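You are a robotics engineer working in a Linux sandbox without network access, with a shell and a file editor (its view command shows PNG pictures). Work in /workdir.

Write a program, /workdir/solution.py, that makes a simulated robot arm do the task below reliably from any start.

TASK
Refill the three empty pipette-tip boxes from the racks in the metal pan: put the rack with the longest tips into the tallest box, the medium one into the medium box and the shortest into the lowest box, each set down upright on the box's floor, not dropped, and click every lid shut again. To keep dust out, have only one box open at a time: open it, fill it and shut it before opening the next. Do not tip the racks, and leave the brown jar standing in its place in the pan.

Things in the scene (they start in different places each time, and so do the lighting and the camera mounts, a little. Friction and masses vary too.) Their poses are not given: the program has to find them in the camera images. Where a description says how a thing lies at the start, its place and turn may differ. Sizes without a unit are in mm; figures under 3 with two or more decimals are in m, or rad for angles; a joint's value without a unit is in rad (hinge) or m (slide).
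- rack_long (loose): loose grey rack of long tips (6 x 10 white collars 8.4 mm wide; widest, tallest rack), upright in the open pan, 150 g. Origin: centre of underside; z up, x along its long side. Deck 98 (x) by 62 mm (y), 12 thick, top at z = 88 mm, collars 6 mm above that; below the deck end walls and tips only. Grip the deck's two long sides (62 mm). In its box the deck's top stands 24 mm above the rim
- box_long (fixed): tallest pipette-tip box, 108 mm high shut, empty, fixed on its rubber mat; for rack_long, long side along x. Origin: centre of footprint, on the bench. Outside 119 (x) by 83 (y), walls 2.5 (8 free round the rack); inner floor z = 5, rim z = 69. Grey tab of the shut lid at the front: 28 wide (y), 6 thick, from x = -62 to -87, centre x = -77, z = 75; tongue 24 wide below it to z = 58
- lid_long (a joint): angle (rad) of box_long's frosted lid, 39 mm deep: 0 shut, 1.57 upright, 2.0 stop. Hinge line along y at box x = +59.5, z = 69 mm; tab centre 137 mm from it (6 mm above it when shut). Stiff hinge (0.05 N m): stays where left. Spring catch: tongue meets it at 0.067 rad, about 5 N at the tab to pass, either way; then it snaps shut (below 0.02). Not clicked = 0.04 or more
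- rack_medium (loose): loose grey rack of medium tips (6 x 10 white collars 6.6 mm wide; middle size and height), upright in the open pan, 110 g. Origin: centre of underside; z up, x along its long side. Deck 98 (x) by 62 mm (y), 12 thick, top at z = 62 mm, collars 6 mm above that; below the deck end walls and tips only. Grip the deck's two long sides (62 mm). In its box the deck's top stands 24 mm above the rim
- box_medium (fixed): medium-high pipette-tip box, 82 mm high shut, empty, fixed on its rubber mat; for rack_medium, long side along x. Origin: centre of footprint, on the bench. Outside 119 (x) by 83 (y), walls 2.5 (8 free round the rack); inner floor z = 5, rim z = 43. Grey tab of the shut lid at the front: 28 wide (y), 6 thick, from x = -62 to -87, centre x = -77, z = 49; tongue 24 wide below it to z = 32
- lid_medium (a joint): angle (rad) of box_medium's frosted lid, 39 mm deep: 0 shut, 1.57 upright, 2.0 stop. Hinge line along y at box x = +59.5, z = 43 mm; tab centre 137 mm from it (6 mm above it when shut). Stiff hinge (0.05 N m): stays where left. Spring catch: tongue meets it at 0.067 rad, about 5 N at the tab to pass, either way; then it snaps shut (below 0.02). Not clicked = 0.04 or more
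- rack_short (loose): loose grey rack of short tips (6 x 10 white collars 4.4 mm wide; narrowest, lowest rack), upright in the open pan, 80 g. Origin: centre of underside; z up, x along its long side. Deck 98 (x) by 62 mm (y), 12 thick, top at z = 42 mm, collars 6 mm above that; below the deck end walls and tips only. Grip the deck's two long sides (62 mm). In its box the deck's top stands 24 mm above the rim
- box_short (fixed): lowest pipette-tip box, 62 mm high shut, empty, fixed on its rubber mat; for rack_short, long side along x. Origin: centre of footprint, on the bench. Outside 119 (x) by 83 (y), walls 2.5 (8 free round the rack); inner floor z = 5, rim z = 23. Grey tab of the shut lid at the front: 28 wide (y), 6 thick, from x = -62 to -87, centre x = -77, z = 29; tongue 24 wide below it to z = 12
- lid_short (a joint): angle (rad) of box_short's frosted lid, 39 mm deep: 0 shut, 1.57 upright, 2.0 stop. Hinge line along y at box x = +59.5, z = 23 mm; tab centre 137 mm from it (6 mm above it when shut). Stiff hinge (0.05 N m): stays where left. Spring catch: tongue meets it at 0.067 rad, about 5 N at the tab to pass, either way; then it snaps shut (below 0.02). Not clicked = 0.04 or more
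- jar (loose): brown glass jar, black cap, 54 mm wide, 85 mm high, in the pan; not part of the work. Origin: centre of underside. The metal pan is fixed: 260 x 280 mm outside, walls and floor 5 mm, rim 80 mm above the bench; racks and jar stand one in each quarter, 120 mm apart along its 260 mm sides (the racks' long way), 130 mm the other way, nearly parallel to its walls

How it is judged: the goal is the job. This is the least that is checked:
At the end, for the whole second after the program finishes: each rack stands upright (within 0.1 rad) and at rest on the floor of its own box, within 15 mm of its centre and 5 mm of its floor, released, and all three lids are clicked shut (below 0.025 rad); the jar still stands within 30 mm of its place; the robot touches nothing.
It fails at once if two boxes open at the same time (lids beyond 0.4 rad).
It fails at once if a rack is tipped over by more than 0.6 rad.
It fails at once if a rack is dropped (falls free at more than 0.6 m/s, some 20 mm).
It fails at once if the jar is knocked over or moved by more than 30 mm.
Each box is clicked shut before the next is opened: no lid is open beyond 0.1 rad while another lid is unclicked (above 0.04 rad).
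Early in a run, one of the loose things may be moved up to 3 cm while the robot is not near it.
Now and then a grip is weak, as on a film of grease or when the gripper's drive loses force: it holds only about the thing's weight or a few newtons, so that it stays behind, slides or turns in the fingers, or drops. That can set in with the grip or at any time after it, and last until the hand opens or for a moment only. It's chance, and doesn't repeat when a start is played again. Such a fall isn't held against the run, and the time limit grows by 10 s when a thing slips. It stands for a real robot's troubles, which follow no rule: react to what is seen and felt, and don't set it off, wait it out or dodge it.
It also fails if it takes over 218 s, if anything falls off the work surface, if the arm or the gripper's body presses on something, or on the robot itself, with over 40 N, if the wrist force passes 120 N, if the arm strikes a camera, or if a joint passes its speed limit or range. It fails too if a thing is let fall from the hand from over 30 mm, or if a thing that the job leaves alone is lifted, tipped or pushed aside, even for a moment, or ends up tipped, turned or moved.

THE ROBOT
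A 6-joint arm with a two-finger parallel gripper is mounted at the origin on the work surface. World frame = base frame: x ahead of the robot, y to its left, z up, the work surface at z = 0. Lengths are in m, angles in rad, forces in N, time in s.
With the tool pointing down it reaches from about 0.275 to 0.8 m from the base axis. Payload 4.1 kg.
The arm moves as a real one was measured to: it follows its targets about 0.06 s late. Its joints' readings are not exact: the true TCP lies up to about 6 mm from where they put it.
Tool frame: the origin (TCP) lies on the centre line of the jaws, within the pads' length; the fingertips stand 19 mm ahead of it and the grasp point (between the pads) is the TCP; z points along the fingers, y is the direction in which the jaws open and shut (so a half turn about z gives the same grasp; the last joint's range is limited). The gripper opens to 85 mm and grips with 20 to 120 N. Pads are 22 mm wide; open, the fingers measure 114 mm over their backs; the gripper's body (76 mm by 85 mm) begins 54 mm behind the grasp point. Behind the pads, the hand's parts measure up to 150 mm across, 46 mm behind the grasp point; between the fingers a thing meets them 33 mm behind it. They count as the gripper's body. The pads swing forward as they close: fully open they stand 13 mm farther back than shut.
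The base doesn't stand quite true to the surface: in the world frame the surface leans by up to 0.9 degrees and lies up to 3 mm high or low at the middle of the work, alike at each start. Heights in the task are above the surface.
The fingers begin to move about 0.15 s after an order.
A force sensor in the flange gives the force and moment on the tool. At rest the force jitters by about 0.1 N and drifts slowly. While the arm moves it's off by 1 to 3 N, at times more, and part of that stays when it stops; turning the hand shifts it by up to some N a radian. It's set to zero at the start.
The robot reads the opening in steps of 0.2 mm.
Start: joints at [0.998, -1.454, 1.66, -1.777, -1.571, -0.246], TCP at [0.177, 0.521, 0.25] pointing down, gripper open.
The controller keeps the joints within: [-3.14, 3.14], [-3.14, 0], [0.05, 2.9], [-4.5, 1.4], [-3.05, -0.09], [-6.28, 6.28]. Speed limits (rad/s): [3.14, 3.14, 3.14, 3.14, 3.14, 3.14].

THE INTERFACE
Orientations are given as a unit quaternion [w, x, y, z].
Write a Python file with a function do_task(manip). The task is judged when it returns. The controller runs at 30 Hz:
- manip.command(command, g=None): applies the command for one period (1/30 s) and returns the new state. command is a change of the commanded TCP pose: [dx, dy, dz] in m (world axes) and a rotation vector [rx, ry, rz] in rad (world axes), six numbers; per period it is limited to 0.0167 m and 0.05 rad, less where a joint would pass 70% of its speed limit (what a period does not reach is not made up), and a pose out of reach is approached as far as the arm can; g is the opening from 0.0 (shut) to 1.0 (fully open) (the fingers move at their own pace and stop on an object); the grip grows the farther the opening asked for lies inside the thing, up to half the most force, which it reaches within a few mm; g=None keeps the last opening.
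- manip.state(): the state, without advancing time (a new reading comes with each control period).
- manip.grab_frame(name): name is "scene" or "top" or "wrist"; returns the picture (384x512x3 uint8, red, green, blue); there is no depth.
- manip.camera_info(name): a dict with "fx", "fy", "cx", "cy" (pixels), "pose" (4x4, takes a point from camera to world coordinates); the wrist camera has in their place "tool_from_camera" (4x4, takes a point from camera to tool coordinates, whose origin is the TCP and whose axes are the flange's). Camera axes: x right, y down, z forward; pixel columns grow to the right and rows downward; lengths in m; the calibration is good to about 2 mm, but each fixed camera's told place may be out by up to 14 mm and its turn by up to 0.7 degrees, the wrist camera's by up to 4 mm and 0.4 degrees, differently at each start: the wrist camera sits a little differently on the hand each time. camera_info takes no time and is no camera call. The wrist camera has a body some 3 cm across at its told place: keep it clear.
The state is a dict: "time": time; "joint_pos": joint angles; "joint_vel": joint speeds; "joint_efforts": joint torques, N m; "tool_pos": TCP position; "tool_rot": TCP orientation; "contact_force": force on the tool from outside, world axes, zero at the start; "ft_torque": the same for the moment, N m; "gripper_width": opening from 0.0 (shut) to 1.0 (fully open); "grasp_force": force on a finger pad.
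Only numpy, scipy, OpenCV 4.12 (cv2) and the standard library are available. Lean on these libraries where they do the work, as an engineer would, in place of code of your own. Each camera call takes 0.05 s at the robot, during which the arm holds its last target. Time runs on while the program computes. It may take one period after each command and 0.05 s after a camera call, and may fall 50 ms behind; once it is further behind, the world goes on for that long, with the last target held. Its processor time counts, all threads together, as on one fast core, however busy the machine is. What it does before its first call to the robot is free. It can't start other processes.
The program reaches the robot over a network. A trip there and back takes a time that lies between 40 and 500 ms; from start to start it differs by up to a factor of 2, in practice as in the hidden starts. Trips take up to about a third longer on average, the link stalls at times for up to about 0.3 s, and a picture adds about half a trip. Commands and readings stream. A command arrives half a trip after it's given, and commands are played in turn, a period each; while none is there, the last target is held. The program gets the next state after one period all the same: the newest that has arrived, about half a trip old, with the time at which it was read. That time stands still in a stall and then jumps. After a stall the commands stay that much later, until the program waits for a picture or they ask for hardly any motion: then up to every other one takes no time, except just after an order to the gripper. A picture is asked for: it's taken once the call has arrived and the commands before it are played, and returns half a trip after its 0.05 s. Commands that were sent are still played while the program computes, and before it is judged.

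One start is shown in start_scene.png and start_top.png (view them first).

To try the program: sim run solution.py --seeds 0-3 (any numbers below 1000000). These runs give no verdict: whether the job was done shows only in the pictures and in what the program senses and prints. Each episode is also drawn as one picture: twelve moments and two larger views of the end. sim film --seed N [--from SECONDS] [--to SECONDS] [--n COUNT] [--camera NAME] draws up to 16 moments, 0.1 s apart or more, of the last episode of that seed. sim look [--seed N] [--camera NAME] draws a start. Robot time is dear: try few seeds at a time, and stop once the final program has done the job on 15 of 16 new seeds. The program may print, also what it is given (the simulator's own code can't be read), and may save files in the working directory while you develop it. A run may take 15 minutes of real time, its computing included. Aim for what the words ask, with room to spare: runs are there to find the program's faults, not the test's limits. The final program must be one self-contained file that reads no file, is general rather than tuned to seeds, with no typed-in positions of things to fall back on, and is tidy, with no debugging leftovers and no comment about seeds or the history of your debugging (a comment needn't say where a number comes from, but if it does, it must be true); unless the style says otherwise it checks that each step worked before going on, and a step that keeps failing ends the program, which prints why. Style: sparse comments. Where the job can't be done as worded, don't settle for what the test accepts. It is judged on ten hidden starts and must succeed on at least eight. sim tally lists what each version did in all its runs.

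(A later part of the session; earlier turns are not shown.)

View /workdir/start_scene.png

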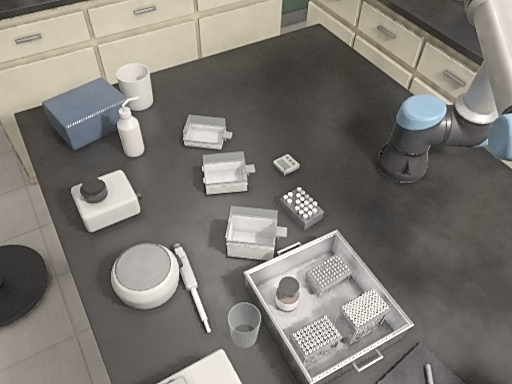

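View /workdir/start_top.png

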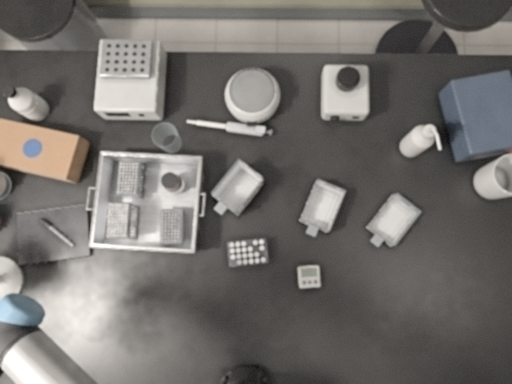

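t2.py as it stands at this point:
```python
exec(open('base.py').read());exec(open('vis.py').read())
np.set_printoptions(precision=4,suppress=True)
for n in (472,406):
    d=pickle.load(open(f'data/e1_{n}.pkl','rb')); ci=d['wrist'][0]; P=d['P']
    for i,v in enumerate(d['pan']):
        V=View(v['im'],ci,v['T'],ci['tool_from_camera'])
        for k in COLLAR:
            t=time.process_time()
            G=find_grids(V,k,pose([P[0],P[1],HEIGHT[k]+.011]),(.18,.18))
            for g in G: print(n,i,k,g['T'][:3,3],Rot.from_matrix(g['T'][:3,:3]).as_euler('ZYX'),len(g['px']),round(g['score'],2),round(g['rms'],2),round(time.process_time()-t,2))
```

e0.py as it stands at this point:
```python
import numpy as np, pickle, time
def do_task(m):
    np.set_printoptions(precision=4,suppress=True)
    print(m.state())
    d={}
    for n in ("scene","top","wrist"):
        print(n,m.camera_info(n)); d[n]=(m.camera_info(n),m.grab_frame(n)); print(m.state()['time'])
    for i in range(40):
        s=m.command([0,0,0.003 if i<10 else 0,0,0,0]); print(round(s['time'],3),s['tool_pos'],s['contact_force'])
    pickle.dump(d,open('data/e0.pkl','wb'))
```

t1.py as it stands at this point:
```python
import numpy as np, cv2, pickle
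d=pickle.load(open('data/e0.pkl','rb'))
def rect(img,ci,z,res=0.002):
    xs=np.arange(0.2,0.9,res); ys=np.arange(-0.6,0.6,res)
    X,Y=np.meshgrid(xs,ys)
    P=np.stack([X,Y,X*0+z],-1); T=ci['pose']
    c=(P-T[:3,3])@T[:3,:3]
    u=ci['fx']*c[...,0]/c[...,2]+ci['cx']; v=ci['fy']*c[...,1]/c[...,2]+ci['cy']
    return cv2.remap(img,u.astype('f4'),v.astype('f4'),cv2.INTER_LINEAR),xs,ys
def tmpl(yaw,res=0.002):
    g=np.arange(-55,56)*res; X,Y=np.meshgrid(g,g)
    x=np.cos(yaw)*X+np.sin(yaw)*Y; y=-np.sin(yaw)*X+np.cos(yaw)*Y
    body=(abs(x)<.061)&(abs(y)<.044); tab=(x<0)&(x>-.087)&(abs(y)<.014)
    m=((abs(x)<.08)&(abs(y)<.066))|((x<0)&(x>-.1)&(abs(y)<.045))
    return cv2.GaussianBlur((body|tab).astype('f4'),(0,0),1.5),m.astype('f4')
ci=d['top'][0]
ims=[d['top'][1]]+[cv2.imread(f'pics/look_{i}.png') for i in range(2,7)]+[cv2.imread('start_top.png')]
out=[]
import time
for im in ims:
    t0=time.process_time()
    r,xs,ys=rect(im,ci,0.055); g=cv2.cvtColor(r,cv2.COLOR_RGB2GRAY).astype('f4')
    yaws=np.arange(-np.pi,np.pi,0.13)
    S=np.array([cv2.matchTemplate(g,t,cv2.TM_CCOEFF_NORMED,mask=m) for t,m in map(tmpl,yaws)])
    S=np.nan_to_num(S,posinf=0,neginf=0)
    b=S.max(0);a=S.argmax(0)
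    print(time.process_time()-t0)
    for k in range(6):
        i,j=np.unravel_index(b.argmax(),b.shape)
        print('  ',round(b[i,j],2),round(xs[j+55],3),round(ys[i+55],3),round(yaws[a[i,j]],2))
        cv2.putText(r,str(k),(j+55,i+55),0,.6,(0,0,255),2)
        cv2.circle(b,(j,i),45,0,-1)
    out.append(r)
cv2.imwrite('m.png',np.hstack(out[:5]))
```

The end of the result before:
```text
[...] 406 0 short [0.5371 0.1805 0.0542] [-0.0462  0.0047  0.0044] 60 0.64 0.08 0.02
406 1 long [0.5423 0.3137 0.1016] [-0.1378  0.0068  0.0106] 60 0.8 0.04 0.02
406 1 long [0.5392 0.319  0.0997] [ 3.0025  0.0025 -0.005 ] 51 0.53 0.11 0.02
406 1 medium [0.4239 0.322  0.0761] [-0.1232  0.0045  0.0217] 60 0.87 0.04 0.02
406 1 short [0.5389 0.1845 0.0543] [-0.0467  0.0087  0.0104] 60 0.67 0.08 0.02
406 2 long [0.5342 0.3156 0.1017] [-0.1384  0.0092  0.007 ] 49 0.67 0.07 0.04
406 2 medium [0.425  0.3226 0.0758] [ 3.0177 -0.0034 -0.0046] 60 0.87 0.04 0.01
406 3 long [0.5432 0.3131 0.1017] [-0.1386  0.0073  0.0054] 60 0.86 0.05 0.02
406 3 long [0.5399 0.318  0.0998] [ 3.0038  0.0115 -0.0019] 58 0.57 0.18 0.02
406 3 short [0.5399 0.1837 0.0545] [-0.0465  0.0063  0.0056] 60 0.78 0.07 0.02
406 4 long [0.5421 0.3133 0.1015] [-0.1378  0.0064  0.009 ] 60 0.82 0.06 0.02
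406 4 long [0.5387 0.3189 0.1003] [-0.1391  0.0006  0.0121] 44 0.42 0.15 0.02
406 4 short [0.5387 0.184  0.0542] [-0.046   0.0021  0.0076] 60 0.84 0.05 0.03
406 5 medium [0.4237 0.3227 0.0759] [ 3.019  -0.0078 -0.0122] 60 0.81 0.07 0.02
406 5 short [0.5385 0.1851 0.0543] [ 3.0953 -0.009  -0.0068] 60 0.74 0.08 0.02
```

```bash
cd /workdir; cat > t3.py <<'E'
exec(open('base.py').read());exec(open('vis.py').read())
np.set_printoptions(precision=2,suppress=True)
for n in (472,406):
    d=pickle.load(open(f'data/e1_{n}.pkl','rb')); ci=d['wrist'][0]; P=d['P']; obs=[]
    for i,v in enumerate(d['pan']):
        V=View(v['im'],ci,v['T'],ci['tool_from_camera'])
        for ki,k in enumerate(COLLAR):
            G=find_grids(V,k,pose([P[0],P[1],HEIGHT[k]+.011]),(.18,.18),60)
            if G:
                g=max(G,key=lambda g:g['score'])
                if g['T'][0,0]<0: g['T']=g['T']@pose(r=[0,0,np.pi]); g['model']=-g['model']
                if g['score']>.6: obs.append((i,ki,V,g))
    M0=ci['tool_from_camera']
    for use in ([0,1],[0,1,2,3,4,5]):
        T0={ki:g['T'] for i,ki,V,g in obs}
        def f(x):
            r=[x[:3]/.003*.3,x[3:6]/.005*.3]
            for i,ki,V,g in obs:
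                if i not in use: continue
                V.mount=pose(x[:3])@M0@pose(r=x[3:6]); y=x[6+6*ki:12+6*ki]
                r.append((V.project(apply(T0[ki]@pose(y[:3],y[3:]),g['model']))-g['px']).ravel()/4)
            return np.concatenate(r)
        s=least_squares(f,np.zeros(24),x_scale=.001); x=s.x
        print(n,use,x[:6]*1e3,'rms',np.sqrt(np.mean(s.fun[6:]**2))*4)
        M=pose(x[:3])@M0@pose(r=x[3:6])
        for i,ki,V,g in sorted(obs,key=lambda o:o[1]):
            T=V.tool@M@inv(V.tool@M0)@g['T']; print('   ',ki,i,T[:3,3]*1e3,T[:2,2]*1e3)
E
python3 t3.py
```

```text
472 [0, 1] [1.31 2.01 0.   1.65 2.39 0.38] rms 0.06876797185608785
    0 0 [474.98 213.86 102.29] [ 6.87 -0.15]
    0 1 [475.05 213.92 102.18] [ 6.32 -0.48]
    0 5 [474.3  215.14 102.03] [ 6.59 -3.46]
    1 0 [469.51 348.27  77.18] [ 6.51 -4.18]
    1 1 [469.51 348.27  76.95] [ 6.83 -8.03]
    1 2 [470.73 349.47  77.09] [ 3.29 -4.18]
    1 5 [468.84 349.37  76.52] [ 4.7  -5.84]
    2 0 [591.09 344.38  56.27] [11.97 -3.54]
    2 1 [590.99 344.24  56.18] [13.33 -8.58]
    2 2 [592.79 345.41  56.14] [ 2.99 -6.09]
    2 3 [592.55 343.71  56.72] [ 6.88 -6.15]
    2 4 [590.79 343.79  56.03] [ 4.22 -7.  ]
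472 [0, 1, 2, 3, 4, 5] [ 2.17  2.27 -0.   -1.74  0.73 15.14] rms 0.09855536206660521
    0 0 [473.74 214.74 102.62] [3.58 3.09]
    0 1 [473.74 214.63 101.98] [ 2.97 -3.85]
    0 5 [473.62 214.67 102.24] [ 3.19 -6.84]
    1 0 [470.31 349.14  77.06] [ 3.16 -0.93]
    1 1 [470.22 349.12  77.17] [  3.37 -11.42]
    1 2 [470.2  349.09  77.31] [-0.11 -7.51]
    1 5 [470.19 349.05  77.16] [ 1.27 -9.19]
    2 0 [591.89 343.41  56.56] [ 8.64 -0.37]
    2 1 [591.71 343.4   56.79] [  9.86 -12.05]
    2 2 [592.25 343.33  56.75] [-0.45 -9.42]
    2 3 [591.97 343.37  56.92] [ 3.45 -9.53]
    2 4 [592.09 343.5   56.65] [  0.77 -10.35]
406 [0, 1] [ 2.25 -1.14  0.    1.55 -0.64  0.16] rms 0.06105196413428691
    0 0 [539.42 312.63 101.34] [ 2.41 -4.39]
    0 1 [539.5  312.67 101.37] [  6.87 -11.06]
    0 3 [540.58 312.13 101.61] [ 8.06 -6.01]
    0 4 [539.44 312.27 101.37] [ 6.65 -9.37]
    1 0 [421.03 320.99  76.12] [ 1.7  -6.23]
    1 1 [421.01 321.    76.11] [  3.35 -21.71]
    1 2 [422.25 321.58  75.68] [ 4.42 -4.64]
    1 5 [421.05 321.68  75.71] [  7.85 -12.69]
    2 0 [535.97 183.41  53.94] [ 4.88 -6.16]
    2 1 [535.97 183.45  54.16] [  9.81 -10.42]
    2 3 [537.08 182.7   54.49] [ 7.62 -5.49]
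    2 4 [535.97 182.94  54.12] [ 3.36 -7.28]
    2 5 [535.73 184.03  54.01] [10.27 -6.84]
406 [0, 1, 2, 3, 4, 5] [ 3.73 -0.56 -0.   -3.43 -2.87  9.1 ] rms 0.0776796429947261
    0 0 [539.95 312.38 101.5 ] [2.1  0.64]
    0 1 [539.85 312.29 102.03] [  1.71 -11.4 ]
    0 3 [539.88 312.32 101.92] [ 2.95 -6.35]
    0 4 [539.93 312.35 101.79] [ 1.51 -9.71]
    1 0 [421.65 321.71  76.2 ] [ 1.37 -1.19]
    1 1 [421.57 321.72  76.18] [ -1.91 -22.01]
    1 2 [421.66 321.77  76.  ] [-0.67 -4.96]
    1 5 [421.65 321.76  76.13] [  2.68 -13.04]
    2 0 [535.33 182.96  54.75] [ 4.54 -1.15]
    2 1 [535.37 183.12  54.77] [  4.66 -10.78]
    2 3 [535.44 182.95  54.75] [ 2.51 -5.83]
    2 4 [535.51 183.07  54.47] [-1.76 -7.59]
    2 5 [535.17 183.07  54.96] [ 5.16 -7.21]
```

```bash
cd /workdir; for s in $(seq 10 29); do sim look --seed $s --camera top; done | tail -1; cat >> vis.py <<'E'
def search(img,A,template,half,yaws,count,apart):
    res=A[0,0]; k=int(half/res); X,Y=np.meshgrid(*[np.arange(-k,k+1)*res]*2); S=[]
    for yaw in yaws:
        c,s=np.cos(yaw),np.sin(yaw); t,m=template(c*X+s*Y,c*Y-s*X)
        S.append(cv2.matchTemplate(img,cv2.GaussianBlur(t.astype('f4'),(0,0),1),cv2.TM_CCOEFF_NORMED,mask=m.astype('f4')))
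    S=np.nan_to_num(np.array(S),posinf=0,neginf=0); best=S.max(0); out=[]
    for _ in range(count):
        i,j=np.unravel_index(best.argmax(),best.shape)
        out.append((*(A@[j+k,i+k,1])[:2],yaws[S[:,i,j].argmax()],best[i,j])); cv2.circle(best,(j,i),int(apart/res),-1,-1)
    return np.array(out)
def rimshape(x,y):
    d=np.maximum(abs(x)-.129,abs(y)-.139)
    return abs(d)<.004,abs(d)<.018
def ridges(img,s):
    return np.tanh((img-cv2.GaussianBlur(img,(0,0),s))/10)
E
cat > t4.py <<'E'
exec(open('base.py').read());exec(open('vis.py').read())
d=pickle.load(open('data/e0.pkl','rb'));ci=d['top'][0]; out=[]
for i in list(range(2,7))+list(range(9,29)):
    im=cv2.imread(f'pics/look_{i}.png')[...,::-1].copy(); V=View(im,ci,mount=ci['pose']); t=time.process_time()
    img,A=V.rectify(pose([.5,0,.08]),(.42,.7),.003)
    P=search(ridges(img,3),A,rimshape,.2,np.arange(-.6,.6,.03),2,.1); P[:,0]+=.5
    img,A=V.rectify(pose([.5,0,.055]),(.42,.7),.003)
    B=search(img,A,boxshape,.11,np.arange(-1.57,1.57,.1),4,.09); B[:,0]+=.5
    print(i,P[0].round(2),P[1,3].round(2),B.round(2).tolist(),round(time.process_time()-t,1))
    for o,h,z in [(P[0],(.13,.14),.08)]+[(b,(.06,.042),.055) for b in B[:3]]:
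        c=apply(pose([o[0],o[1],z],[0,0,o[2]]),np.array([[1,1,0],[1,-1,0],[-1,-1,0],[-1,1,0]])*[*h,0])
        cv2.polylines(im,[V.project(c).round().astype('i4')],True,(255,0,0))
    out.append(im[70:330,30:480,::-1])
cv2.imwrite('m.png',np.vstack([np.hstack(out[i:i+4]) for i in range(1,25,4)]))
E
python3 t4.py
```

View /workdir/m.png

```text
picture: /workdir/pics/look_28.png
2 [ 0.49  0.27 -0.12  0.7 ] 0.4 [[0.38, -0.29, -0.47, 0.95], [0.58, -0.21, -0.67, 0.94], [0.56, -0.03, -0.37, 0.92], [0.8, -0.25, 1.43, 0.75]] 1.0
3 [ 0.5   0.24 -0.03  0.79] 0.47 [[0.4, -0.43, -0.37, 0.93], [0.58, -0.22, -0.57, 0.92], [0.55, 0.0, -0.47, 0.91], [0.21, -0.05, -0.17, 0.71]] 0.8
4 [ 0.55  0.24 -0.24  0.64] 0.4 [[0.56, -0.06, -0.47, 0.96], [0.37, -0.38, -0.67, 0.93], [0.57, -0.24, -0.57, 0.87], [0.78, -0.27, 1.43, 0.79]] 0.8
5 [ 0.55  0.28 -0.03  0.7 ] 0.38 [[0.61, -0.03, -0.57, 0.94], [0.52, -0.14, -0.67, 0.94], [0.42, -0.35, -0.37, 0.83], [0.81, -0.26, -1.57, 0.77]] 0.8
6 [ 0.46  0.28 -0.06  0.7 ] 0.39 [[0.59, -0.01, -0.57, 0.96], [0.44, -0.35, -0.37, 0.95], [0.52, -0.14, -0.47, 0.91], [0.79, -0.25, 1.43, 0.78]] 0.9
9 [ 0.59  0.31 -0.12  0.71] 0.44 [[0.57, -0.18, -0.47, 0.95], [0.4, -0.31, -0.47, 0.95], [0.64, 0.05, -0.57, 0.92], [0.81, -0.25, 1.43, 0.75]] 0.9
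10 [ 0.48  0.21 -0.33  0.78] 0.42 [[0.52, -0.09, -0.37, 0.94], [0.47, -0.38, -0.67, 0.91], [0.5, -0.26, -0.47, 0.9], [0.79, -0.27, 1.43, 0.78]] 0.9
11 [ 0.53  0.26 -0.15  0.68] 0.35 [[0.61, -0.05, -0.67, 0.94], [0.54, -0.19, -0.57, 0.89], [0.81, -0.26, -1.57, 0.8], [0.45, -0.37, -0.37, 0.67]] 0.9
12 [ 0.5   0.26 -0.09  0.76] 0.46 [[0.56, 0.02, -0.47, 0.95], [0.54, -0.25, -0.37, 0.93], [0.42, -0.43, -0.67, 0.93], [0.81, -0.26, -1.57, 0.75]] 0.9
13 [ 0.48  0.26 -0.06  0.73] 0.36 [[0.6, -0.02, -0.67, 0.9], [0.52, -0.23, -0.47, 0.89], [0.44, -0.36, -0.67, 0.86], [0.37, -0.03, -1.57, 0.65]] 0.8
14 [ 0.53  0.26 -0.12  0.82] 0.4 [[0.56, -0.03, -0.37, 0.91], [0.41, -0.33, -0.67, 0.87], [0.52, -0.19, -0.47, 0.81], [0.61, -0.4, 1.53, 0.78]] 0.8
15 [ 0.51  0.28 -0.06  0.72] 0.37 [[0.5, -0.19, -0.67, 0.91], [0.58, -0.04, -0.37, 0.9], [0.39, -0.41, -0.67, 0.82], [0.8, -0.27, 1.53, 0.78]] 0.8
16 [ 0.53  0.26 -0.18  0.73] 0.43 [[0.54, -0.23, -0.67, 0.96], [0.53, -0.06, -0.47, 0.91], [0.39, -0.41, -0.37, 0.89], [0.81, -0.29, -1.57, 0.77]] 0.8
17 [ 0.49  0.26 -0.21  0.75] 0.44 [[0.59, -0.02, -0.37, 0.96], [0.57, -0.19, -0.57, 0.92], [0.49, -0.32, -0.67, 0.9], [0.81, -0.28, 1.43, 0.76]] 0.8
18 [ 0.47  0.31 -0.12  0.74] 0.42 [[0.53, -0.06, -0.37, 0.94], [0.49, -0.23, -0.47, 0.86], [0.8, -0.26, -1.57, 0.78], [0.34, -0.49, 1.23, 0.71]] 0.8
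19 [ 0.43  0.26 -0.06  0.72] 0.39 [[0.55, -0.25, -0.47, 0.93], [0.39, -0.35, -0.67, 0.92], [0.6, -0.04, -0.47, 0.92], [0.81, -0.25, 1.43, 0.79]] 0.8
20 [ 0.5   0.29 -0.12  0.58] 0.35 [[0.5, -0.2, -0.57, 0.93], [0.52, 0.02, -0.47, 0.9], [0.38, -0.36, -0.47, 0.79], [0.52, 0.26, -0.17, 0.75]] 0.8
21 [0.48 0.31 0.18 0.62] 0.38 [[0.43, -0.39, -0.47, 0.94], [0.52, -0.25, -0.57, 0.91], [0.55, -0.02, -0.47, 0.89], [0.72, -0.46, -1.27, 0.73]] 0.8
22 [ 0.56  0.24 -0.21  0.75] 0.43 [[0.46, -0.41, -0.47, 0.9], [0.53, -0.24, -0.47, 0.88], [0.63, -0.03, -0.67, 0.86], [0.33, 0.32, 1.43, 0.67]] 0.8
23 [0.44 0.29 0.12 0.76] 0.4 [[0.55, -0.26, -0.47, 0.95], [0.55, -0.07, -0.57, 0.94], [0.41, -0.35, -0.47, 0.84], [0.8, -0.28, 1.43, 0.76]] 0.8
24 [ 0.48  0.22 -0.03  0.75] 0.42 [[0.42, -0.31, -0.47, 0.92], [0.52, -0.2, -0.57, 0.89], [0.65, -0.06, -0.47, 0.87], [0.34, -0.01, 1.33, 0.65]] 0.8
25 [0.56 0.28 0.   0.69] 0.41 [[0.56, -0.01, -0.57, 0.96], [0.53, -0.17, -0.47, 0.95], [0.37, -0.41, -0.67, 0.89], [0.8, -0.27, 1.43, 0.79]] 0.8
26 [ 0.58  0.2  -0.21  0.74] 0.45 [[0.52, -0.25, -0.67, 0.92], [0.39, -0.37, -0.67, 0.9], [0.6, -0.06, -0.47, 0.82], [0.38, -0.06, -1.57, 0.67]] 0.8
27 [ 0.49  0.26 -0.24  0.75] 0.38 [[0.59, -0.0, -0.47, 0.89], [0.48, -0.26, -0.37, 0.89], [0.47, -0.41, -0.57, 0.89], [0.81, 0.39, -1.57, 0.66]] 0.9
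28 [ 0.5   0.26 -0.15  0.78] 0.36 [[0.54, -0.02, -0.47, 0.94], [0.57, -0.28, -0.57, 0.94], [0.72, -0.46, -1.27, 0.73], [0.44, -0.44, -0.47, 0.73]] 0.8
```

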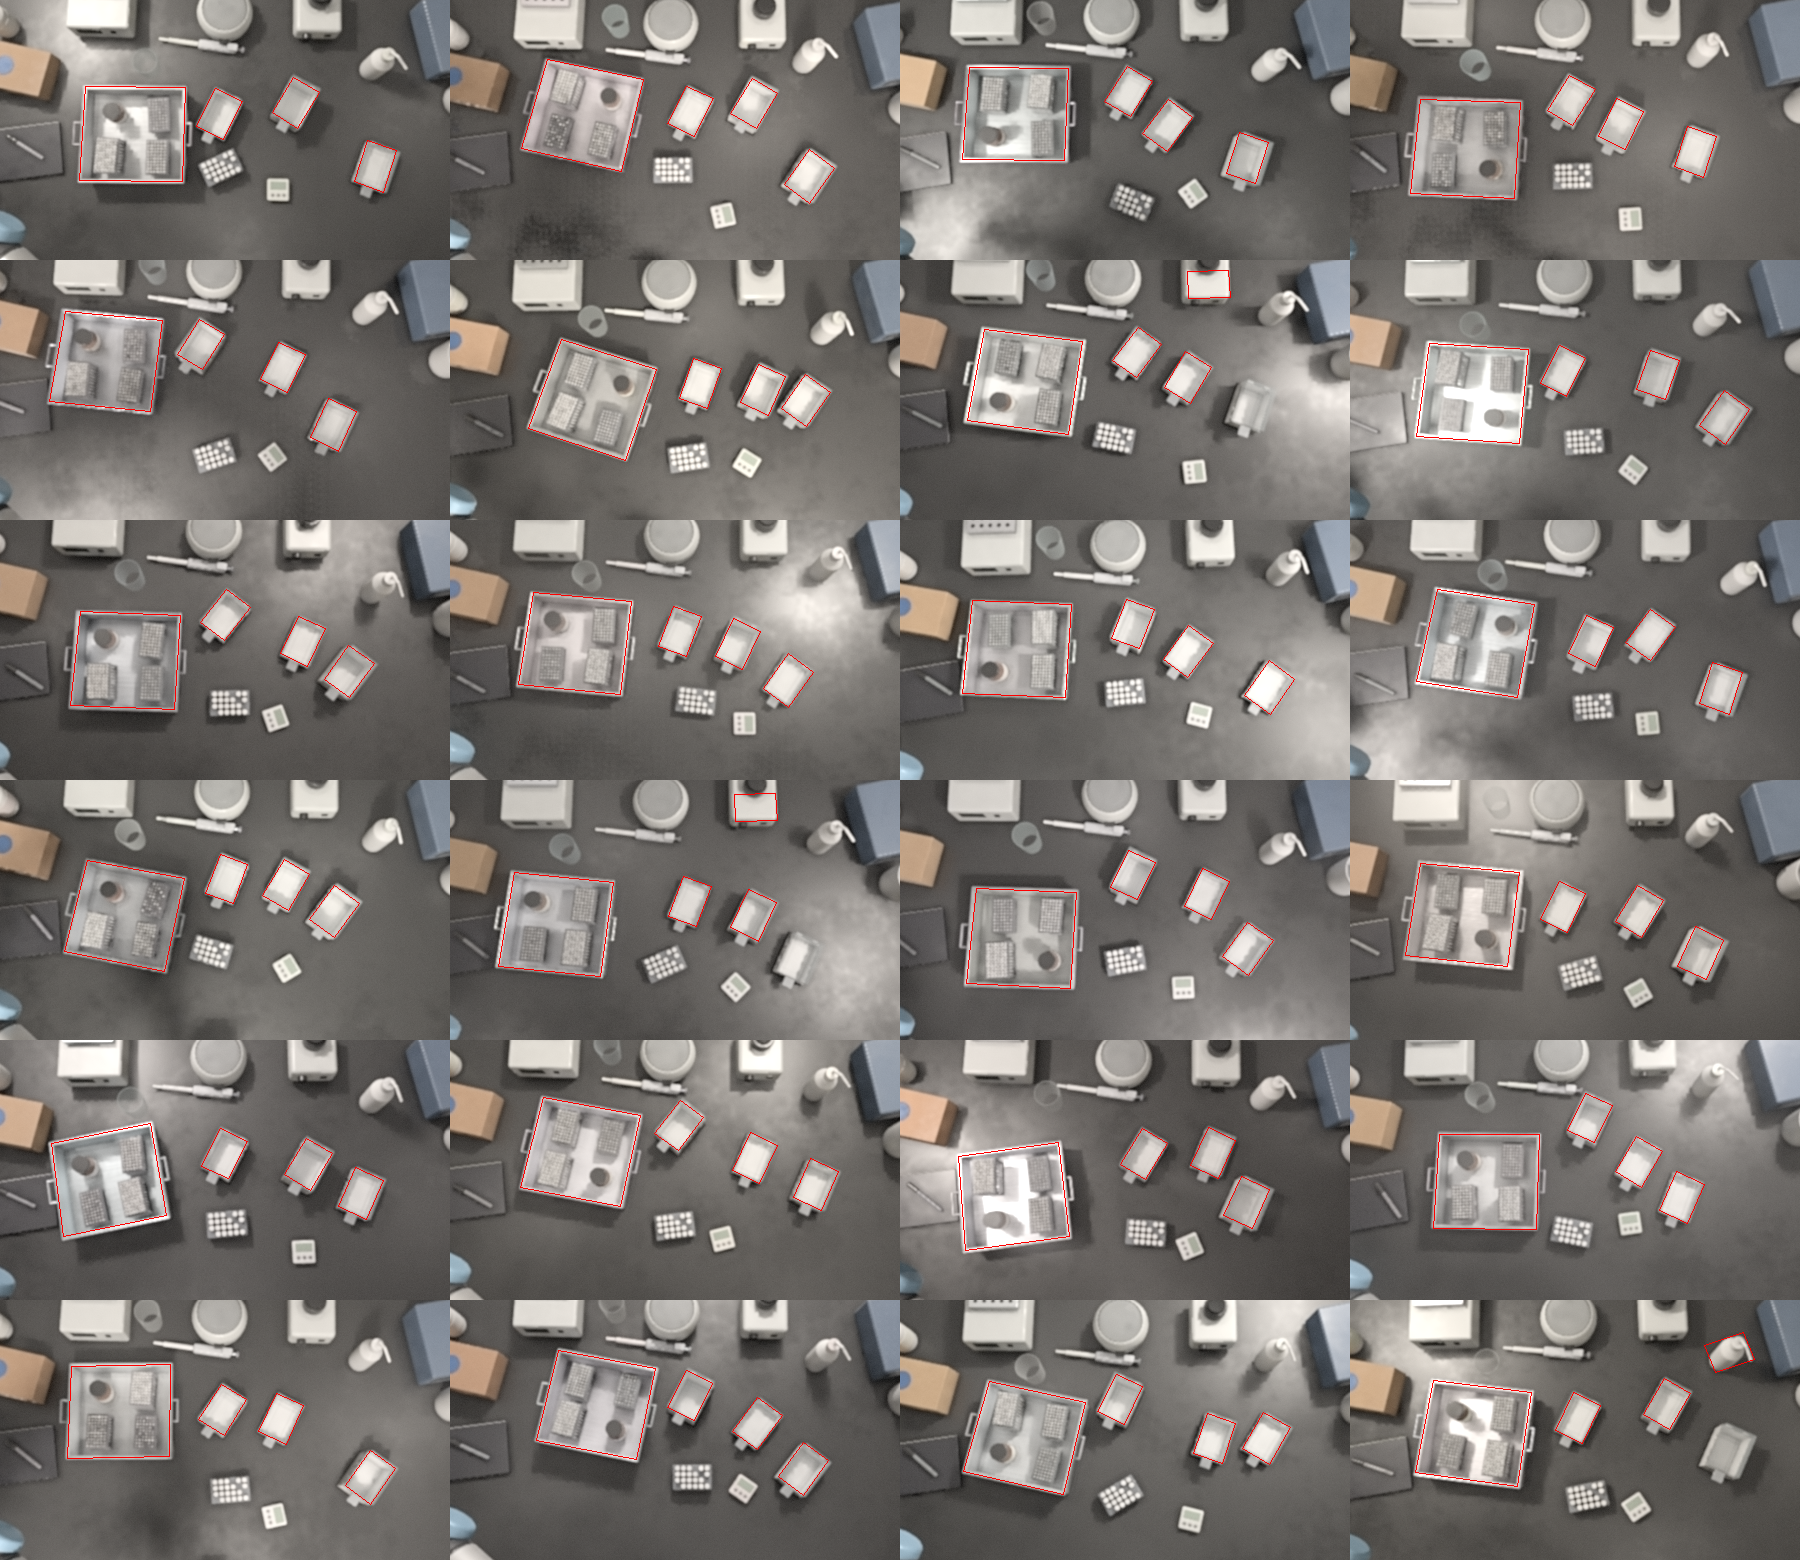

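```bash
cd /workdir; python3 - <<'E'
import pickle,cv2,numpy as np
o=[]
for n in (472,406):
    d=pickle.load(open(f'data/e1_{n}.pkl','rb'))
    o.append(np.hstack([cv2.resize(d['box'][i]['im'][10:260,150:320,::-1],None,fx=3.5,fy=3.5,interpolation=cv2.INTER_CUBIC) for i in (1,4,7)]))
cv2.imwrite('m.png',np.vstack(o))
E
```

View /workdir/m.png

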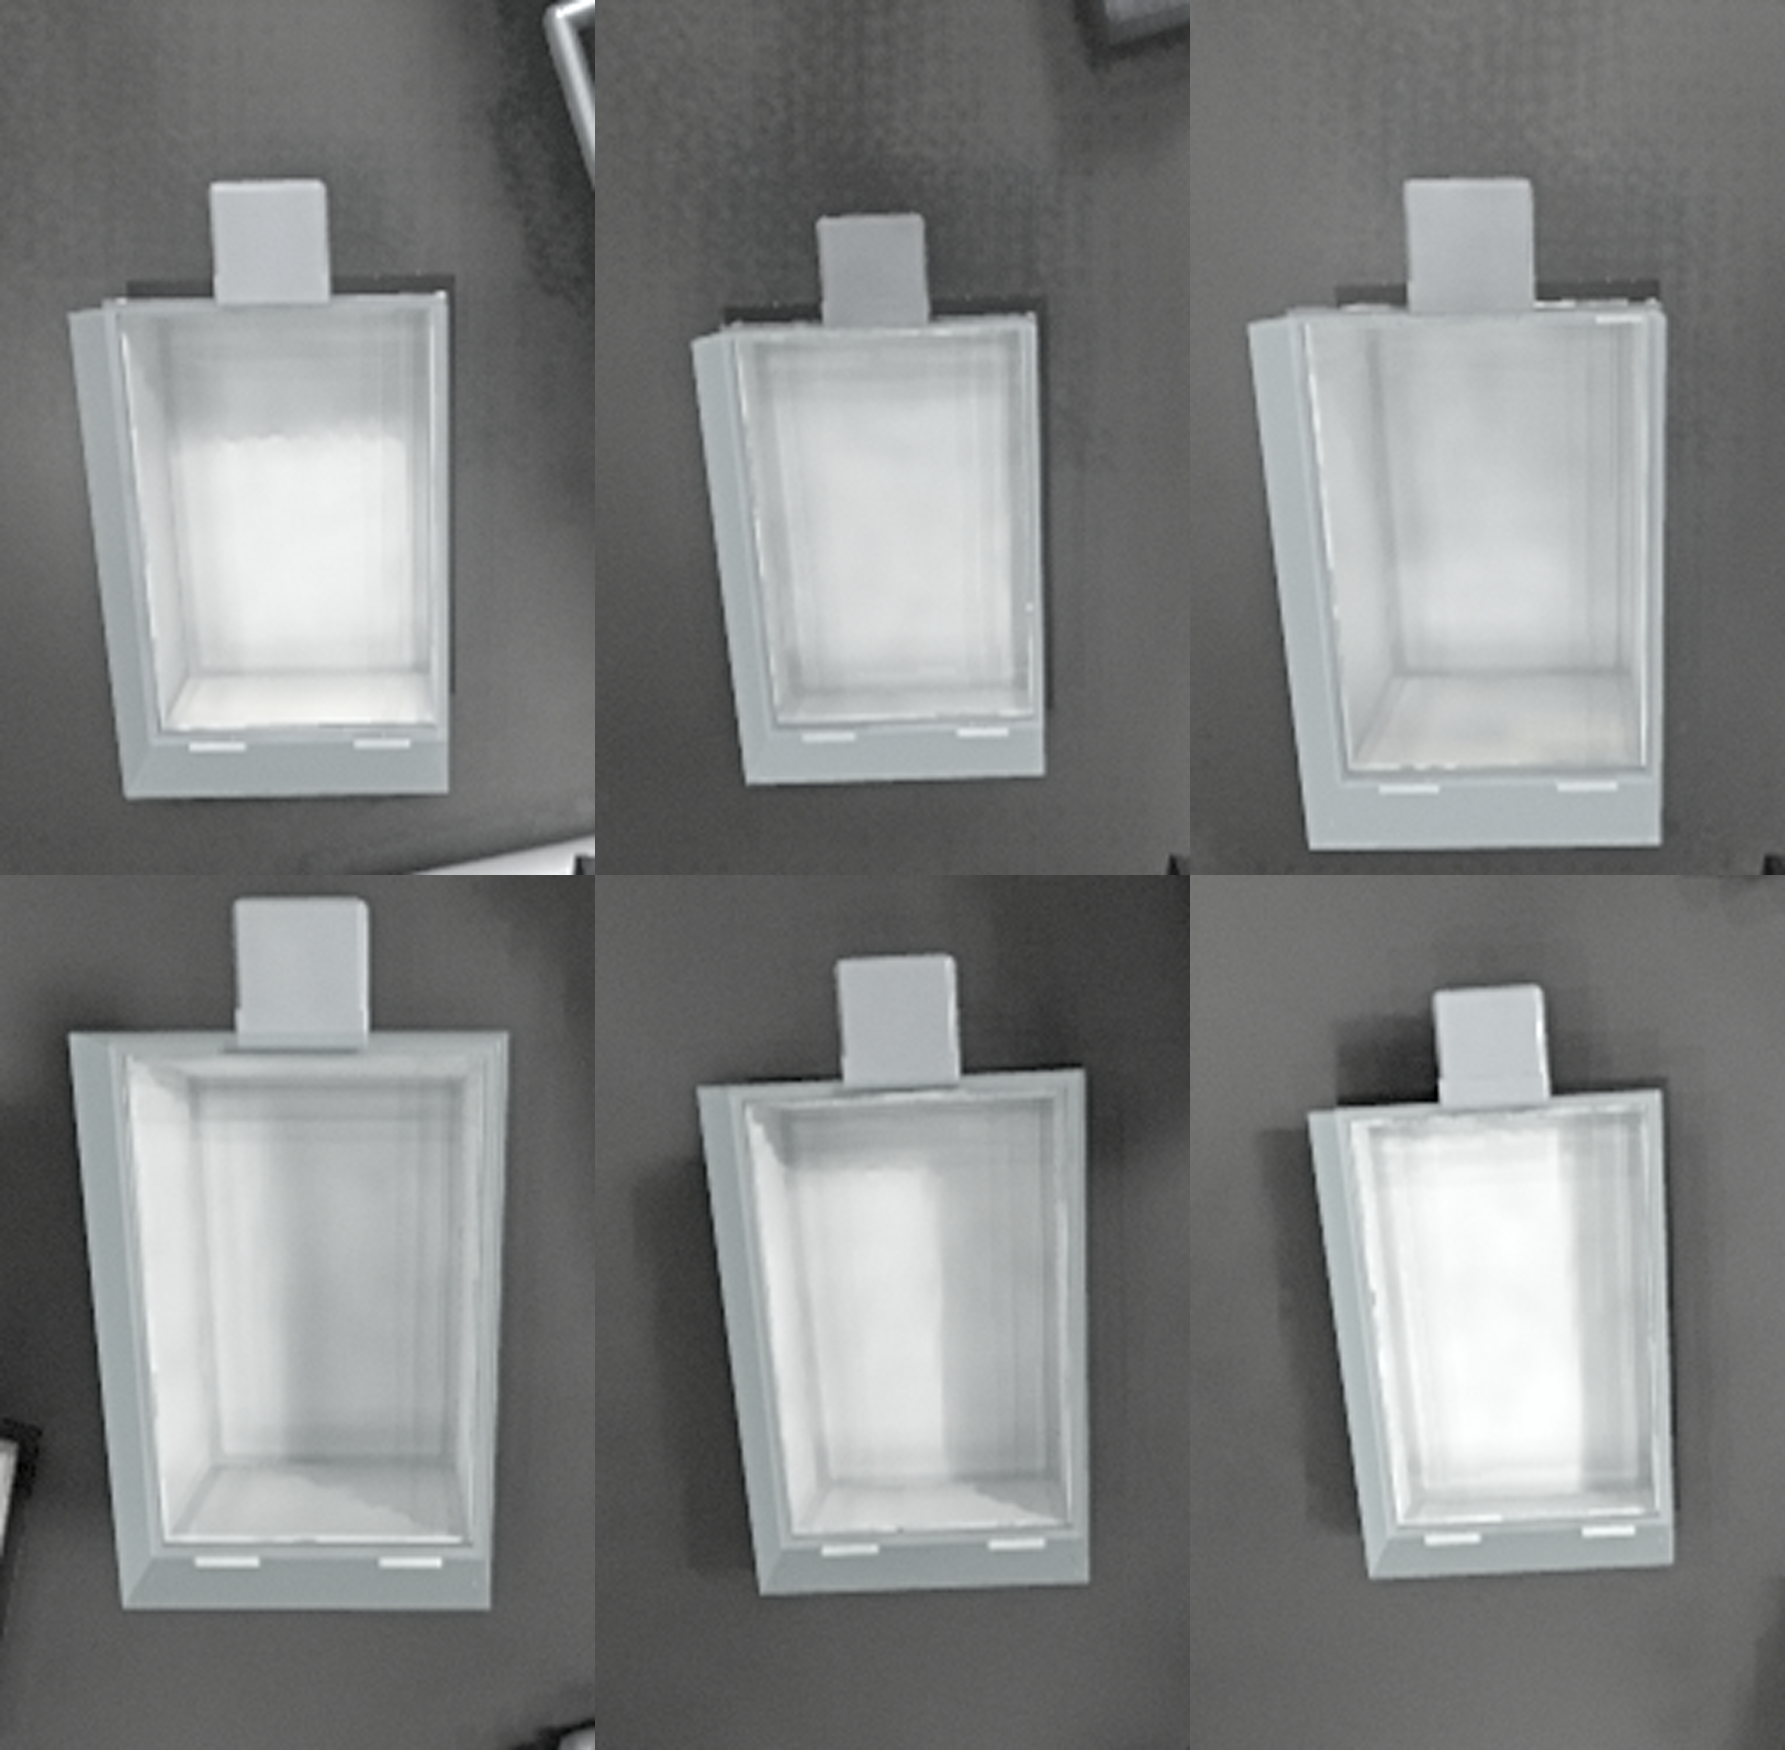

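```bash
cd /workdir; cat >> vis.py <<'E'
from itertools import product
HINGE=.0595; LID_DEPTH=.039; RIM=dict(long=.069,medium=.043,short=.023)
def cuboid(*spans): return np.array(list(product(*spans)))
LID=cuboid((-.119,0),(-.0415,.0415),(0,.039)); TAB=cuboid((-.1465,-.119),(-.014,.014),(.003,.009))
BODY=cuboid((-.0595,.0595),(-.0415,.0415),(-.023,-.001))
def lid_frame(box,angle): return box@pose([HINGE,0,0],[0,angle,0])
def lid_outline(view,box,angle):
    T=lid_frame(box,angle); px=[view.project(apply(T,c)).astype('f4') for c in (LID,TAB)]
    hulls=[cv2.convexHull(p) for p in px+[view.project(apply(box,BODY)).astype('f4')]]; out=[]
    for n,(c,p) in enumerate(zip((LID,TAB),px)):
        order=cv2.convexHull(p,returnPoints=False).ravel()
        for a,b in zip(order,np.roll(order,-1)):
            t=p[b]-p[a]; L=np.hypot(*t)
            if L<7: continue
            normal=np.array([t[1],-t[0]])/L
            if normal@(p[a]-p.mean(0))<0: normal=-normal
            P=c[a]+np.linspace(2.5/L,1-2.5/L,int(L/(4,2)[n]))[:,None]*(c[b]-c[a])
            for q,uv in zip(P,view.project(apply(T,P))+2*normal):
                if all(cv2.pointPolygonTest(h,uv.tolist(),False)<0 for k,h in enumerate(hulls) if k!=n): out.append([*q,*normal,n])
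    out=np.array(out); return out[:,:3],out[:,3:5],out[:,5]>0
def edge_profile(view,uv,normal,reach):
    s=np.arange(-reach,reach+.01,.25); tan=normal[:,::-1]*[1,-1]
    def sample(o): 
        q=(uv[:,None]+(s+o)[None,:,None]*normal[:,None])[None]+np.array([-1,0,1])[:,None,None,None]*tan[None,:,None]
        return map_coordinates(view.gray,[q[...,1],q[...,0]],order=1,mode='nearest').mean(0)
    return s,sample(-.8)-sample(.8)
def fit_lid(views,box,angle=0.,free=(0,1,2,3),reaches=(6,3,2)):
    free=list(free); x=np.zeros(5)
    def placed(x): return box@pose(x[:3],[0,0,x[3]]),angle+x[4]
    for reach in reaches:
        obs=[]; n=0
        for v in views:
            P,N,tab=lid_outline(v,*placed(x)); uv=v.project(apply(lid_frame(*placed(x)),P))
            s,g=edge_profile(v,uv,N,reach); g=np.maximum(g,-.6*g); k=g.argmax(1); ok=(g.max(1)>7)&(k>0)&(k<len(s)-1); n+=len(P)
            w=np.maximum(g-.7*g.max(1,keepdims=True),0)*(abs(s-s[k,None])<1.3)+1e-9
            obs.append((v,P[ok],N[ok],(uv+(w@s/w.sum(1))[:,None]*N)[ok],tab[ok]))
        def miss(y):
            x[free]=y; T=lid_frame(*placed(x))
            return np.concatenate([((v.project(apply(T,P))-uv)*N).sum(1) for v,P,N,uv,_ in obs])
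        if sum(len(o[1]) for o in obs)<20: return box,angle,0.
        sol=least_squares(miss,x[free],loss='cauchy',f_scale=reach/6,x_scale=np.array([1,1,3,10,10])[free]*1e-3,max_nfev=15); r=miss(sol.x)
    fit_lid.dbg=(obs,r)
    return *placed(x),np.sum(abs(r)<.7)/n
def boxband(x,y):
    d=np.minimum(np.maximum(abs(x)-.0595,abs(y)-.0415),np.maximum(abs(x+.065)-.019,abs(y)-.0125))
    return d<0,abs(d)<.007
def locate_box(view,guess):
    fits=[]
    for rim in RIM.values():
        plane=guess.copy(); plane[2,3]=rim+LID_DEPTH
        img,A=view.rectify(plane,(.14,.14),.002)
        x,y,yaw,_=search(ridges(img,3),A,boxband,.095,np.arange(-.24,.25,.04),1,.01)[0]
        fits.append(fit_lid([view],plane@pose([x,y,-LID_DEPTH],[0,0,yaw])))
    return max(fits,key=lambda f:f[2])
E
cat > t5.py <<'E'
exec(open('base.py').read());exec(open('vis.py').read())
np.set_printoptions(precision=1,suppress=True)
sh=lambda f:print('  ',f[0][:3,3]*1e3,round(np.arctan2(f[0][1,0],f[0][0,0]),3),round(f[1],3),round(f[2],2))
for n,x in ((472,[ 2.17,2.27,0,-1.74,0.73,15.14]),(406,[ 3.73,-0.56,0,-3.43,-2.87,9.1 ])):
    d=pickle.load(open(f'data/e1_{n}.pkl','rb')); ci=d['wrist'][0]; x=np.array(x)/1e3
    M=pose(x[:3])@ci['tool_from_camera']@pose(r=x[3:]); B=d['B'][np.argsort(-d['B'][:,1])]
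    for i,b in enumerate(B):
        Vs=[View(v['im'],ci,v['T'],M) for v in d['box'][3*i:3*i+3]]; t=time.process_time()
        f=locate_box(Vs[1],pose([b[0],b[1],0],[0,0,b[2]])); print(time.process_time()-t); sh(f)
        obs,r=fit_lid.dbg; v,P,N,uv,tab=obs[0]
        print('     ',[ (k,round(np.median(r[m]),2)) for k,m in dict(front=~tab&(P[:,0]<-.118),back=P[:,0]>-.001,l=P[:,1]>.041,r=P[:,1]<-.041,tf=P[:,0]<-.146,tl=tab&(P[:,1]>.0139),tr=tab&(P[:,1]<-.0139)).items() if m.any()])
        sh(fit_lid([Vs[1]],f[0],free=range(5)));sh(fit_lid([Vs[1]],f[0],free=[4]))
        sh(fit_lid([Vs[0]],f[0]));sh(fit_lid(Vs[:2],f[0]))
E
python3 t5.py | sed 's/np.float64//g'
```

```text
0.1569805609999999
   [594.9  24.7  45.5] -0.334 0.0 0.87
      [('front', (0.56)), ('back', (-0.01)), ('l', (-0.44)), ('r', (-0.02)), ('tf', (-0.0)), ('tl', (0.13))]
   [594.9  24.7  45.2] -0.335 0.005 0.86
   [594.9  24.7  45.5] -0.334 0.0 0.86
   [595.3  24.5  44.8] -0.333 0.0 0.93
   [595.   24.7  45.3] -0.334 0.0 0.89
0.15220694700000004
   [ 483.1 -205.8   24.2] -0.4 0.0 0.92
      [('front', (-1.5)), ('back', (-0.07)), ('l', (0.03)), ('r', (0.02)), ('tf', (-0.03)), ('tl', (0.25)), ('tr', (0.47))]
   [ 483.  -205.7   24.1] -0.4 0.002 0.92
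   [ 483.1 -205.8   24.2] -0.4 0.0 0.92
   [ 483.1 -205.7   24. ] -0.4 0.0 0.9
   [ 483.1 -205.7   24.1] -0.399 0.0 0.91
0.15329093799999982
   [ 482.9 -419.4   68.7] -0.419 0.0 0.85
      [('front', (1.72)), ('back', (0.24)), ('l', (-0.11)), ('r', (-0.28)), ('tf', (0.16))]
   [ 482.9 -419.4   68.3] -0.42 0.007 0.85
   [ 482.9 -419.4   68.7] -0.419 0.0 0.85
   [ 483.1 -419.7   68.5] -0.418 0.0 0.89
   [ 482.9 -419.5   68.7] -0.419 0.0 0.87
0.15941680199999997
   [554.5 -47.8  69.2] -0.351 0.0 0.89
      [('front', (0.16)), ('back', (0.65)), ('l', (-0.14)), ('r', (-0.25))]
   [554.3 -47.7  68.7] -0.351 0.011 0.92
   [554.5 -47.8  69.2] -0.351 0.002 0.89
   [555.  -48.   68.6] -0.352 0.0 0.94
   [554.5 -47.8  69.1] -0.351 0.0 0.89
0.15739488000000001
   [ 591.6 -227.9   42.9] -0.629 0.0 0.96
      [('back', (-0.24)), ('l', (-0.07)), ('r', (0.46)), ('tf', (-0.08)), ('tl', (0.21))]
   [ 591.6 -227.8   42.6] -0.63 0.006 0.95
   [ 591.6 -227.9   42.9] -0.629 0.002 0.96
   [ 591.8 -227.9   42.4] -0.63 0.0 0.98
   [ 591.7 -227.9   42.7] -0.63 0.0 0.97
0.155239409
   [ 395.8 -317.8   22.7] -0.377 0.0 0.99
      [('front', (-0.13)), ('back', (-0.04)), ('l', (0.09)), ('r', (0.01)), ('tf', (0.06)), ('tl', (-0.08)), ('tr', (0.53))]
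   [ 395.9 -317.8   22.9] -0.376 -0.004 0.99
   [ 395.8 -317.8   22.7] -0.377 -0.001 0.99
   [ 396.4 -317.9   22. ] -0.377 0.0 0.97
   [ 395.9 -317.8   22.6] -0.377 0.0 0.98
```

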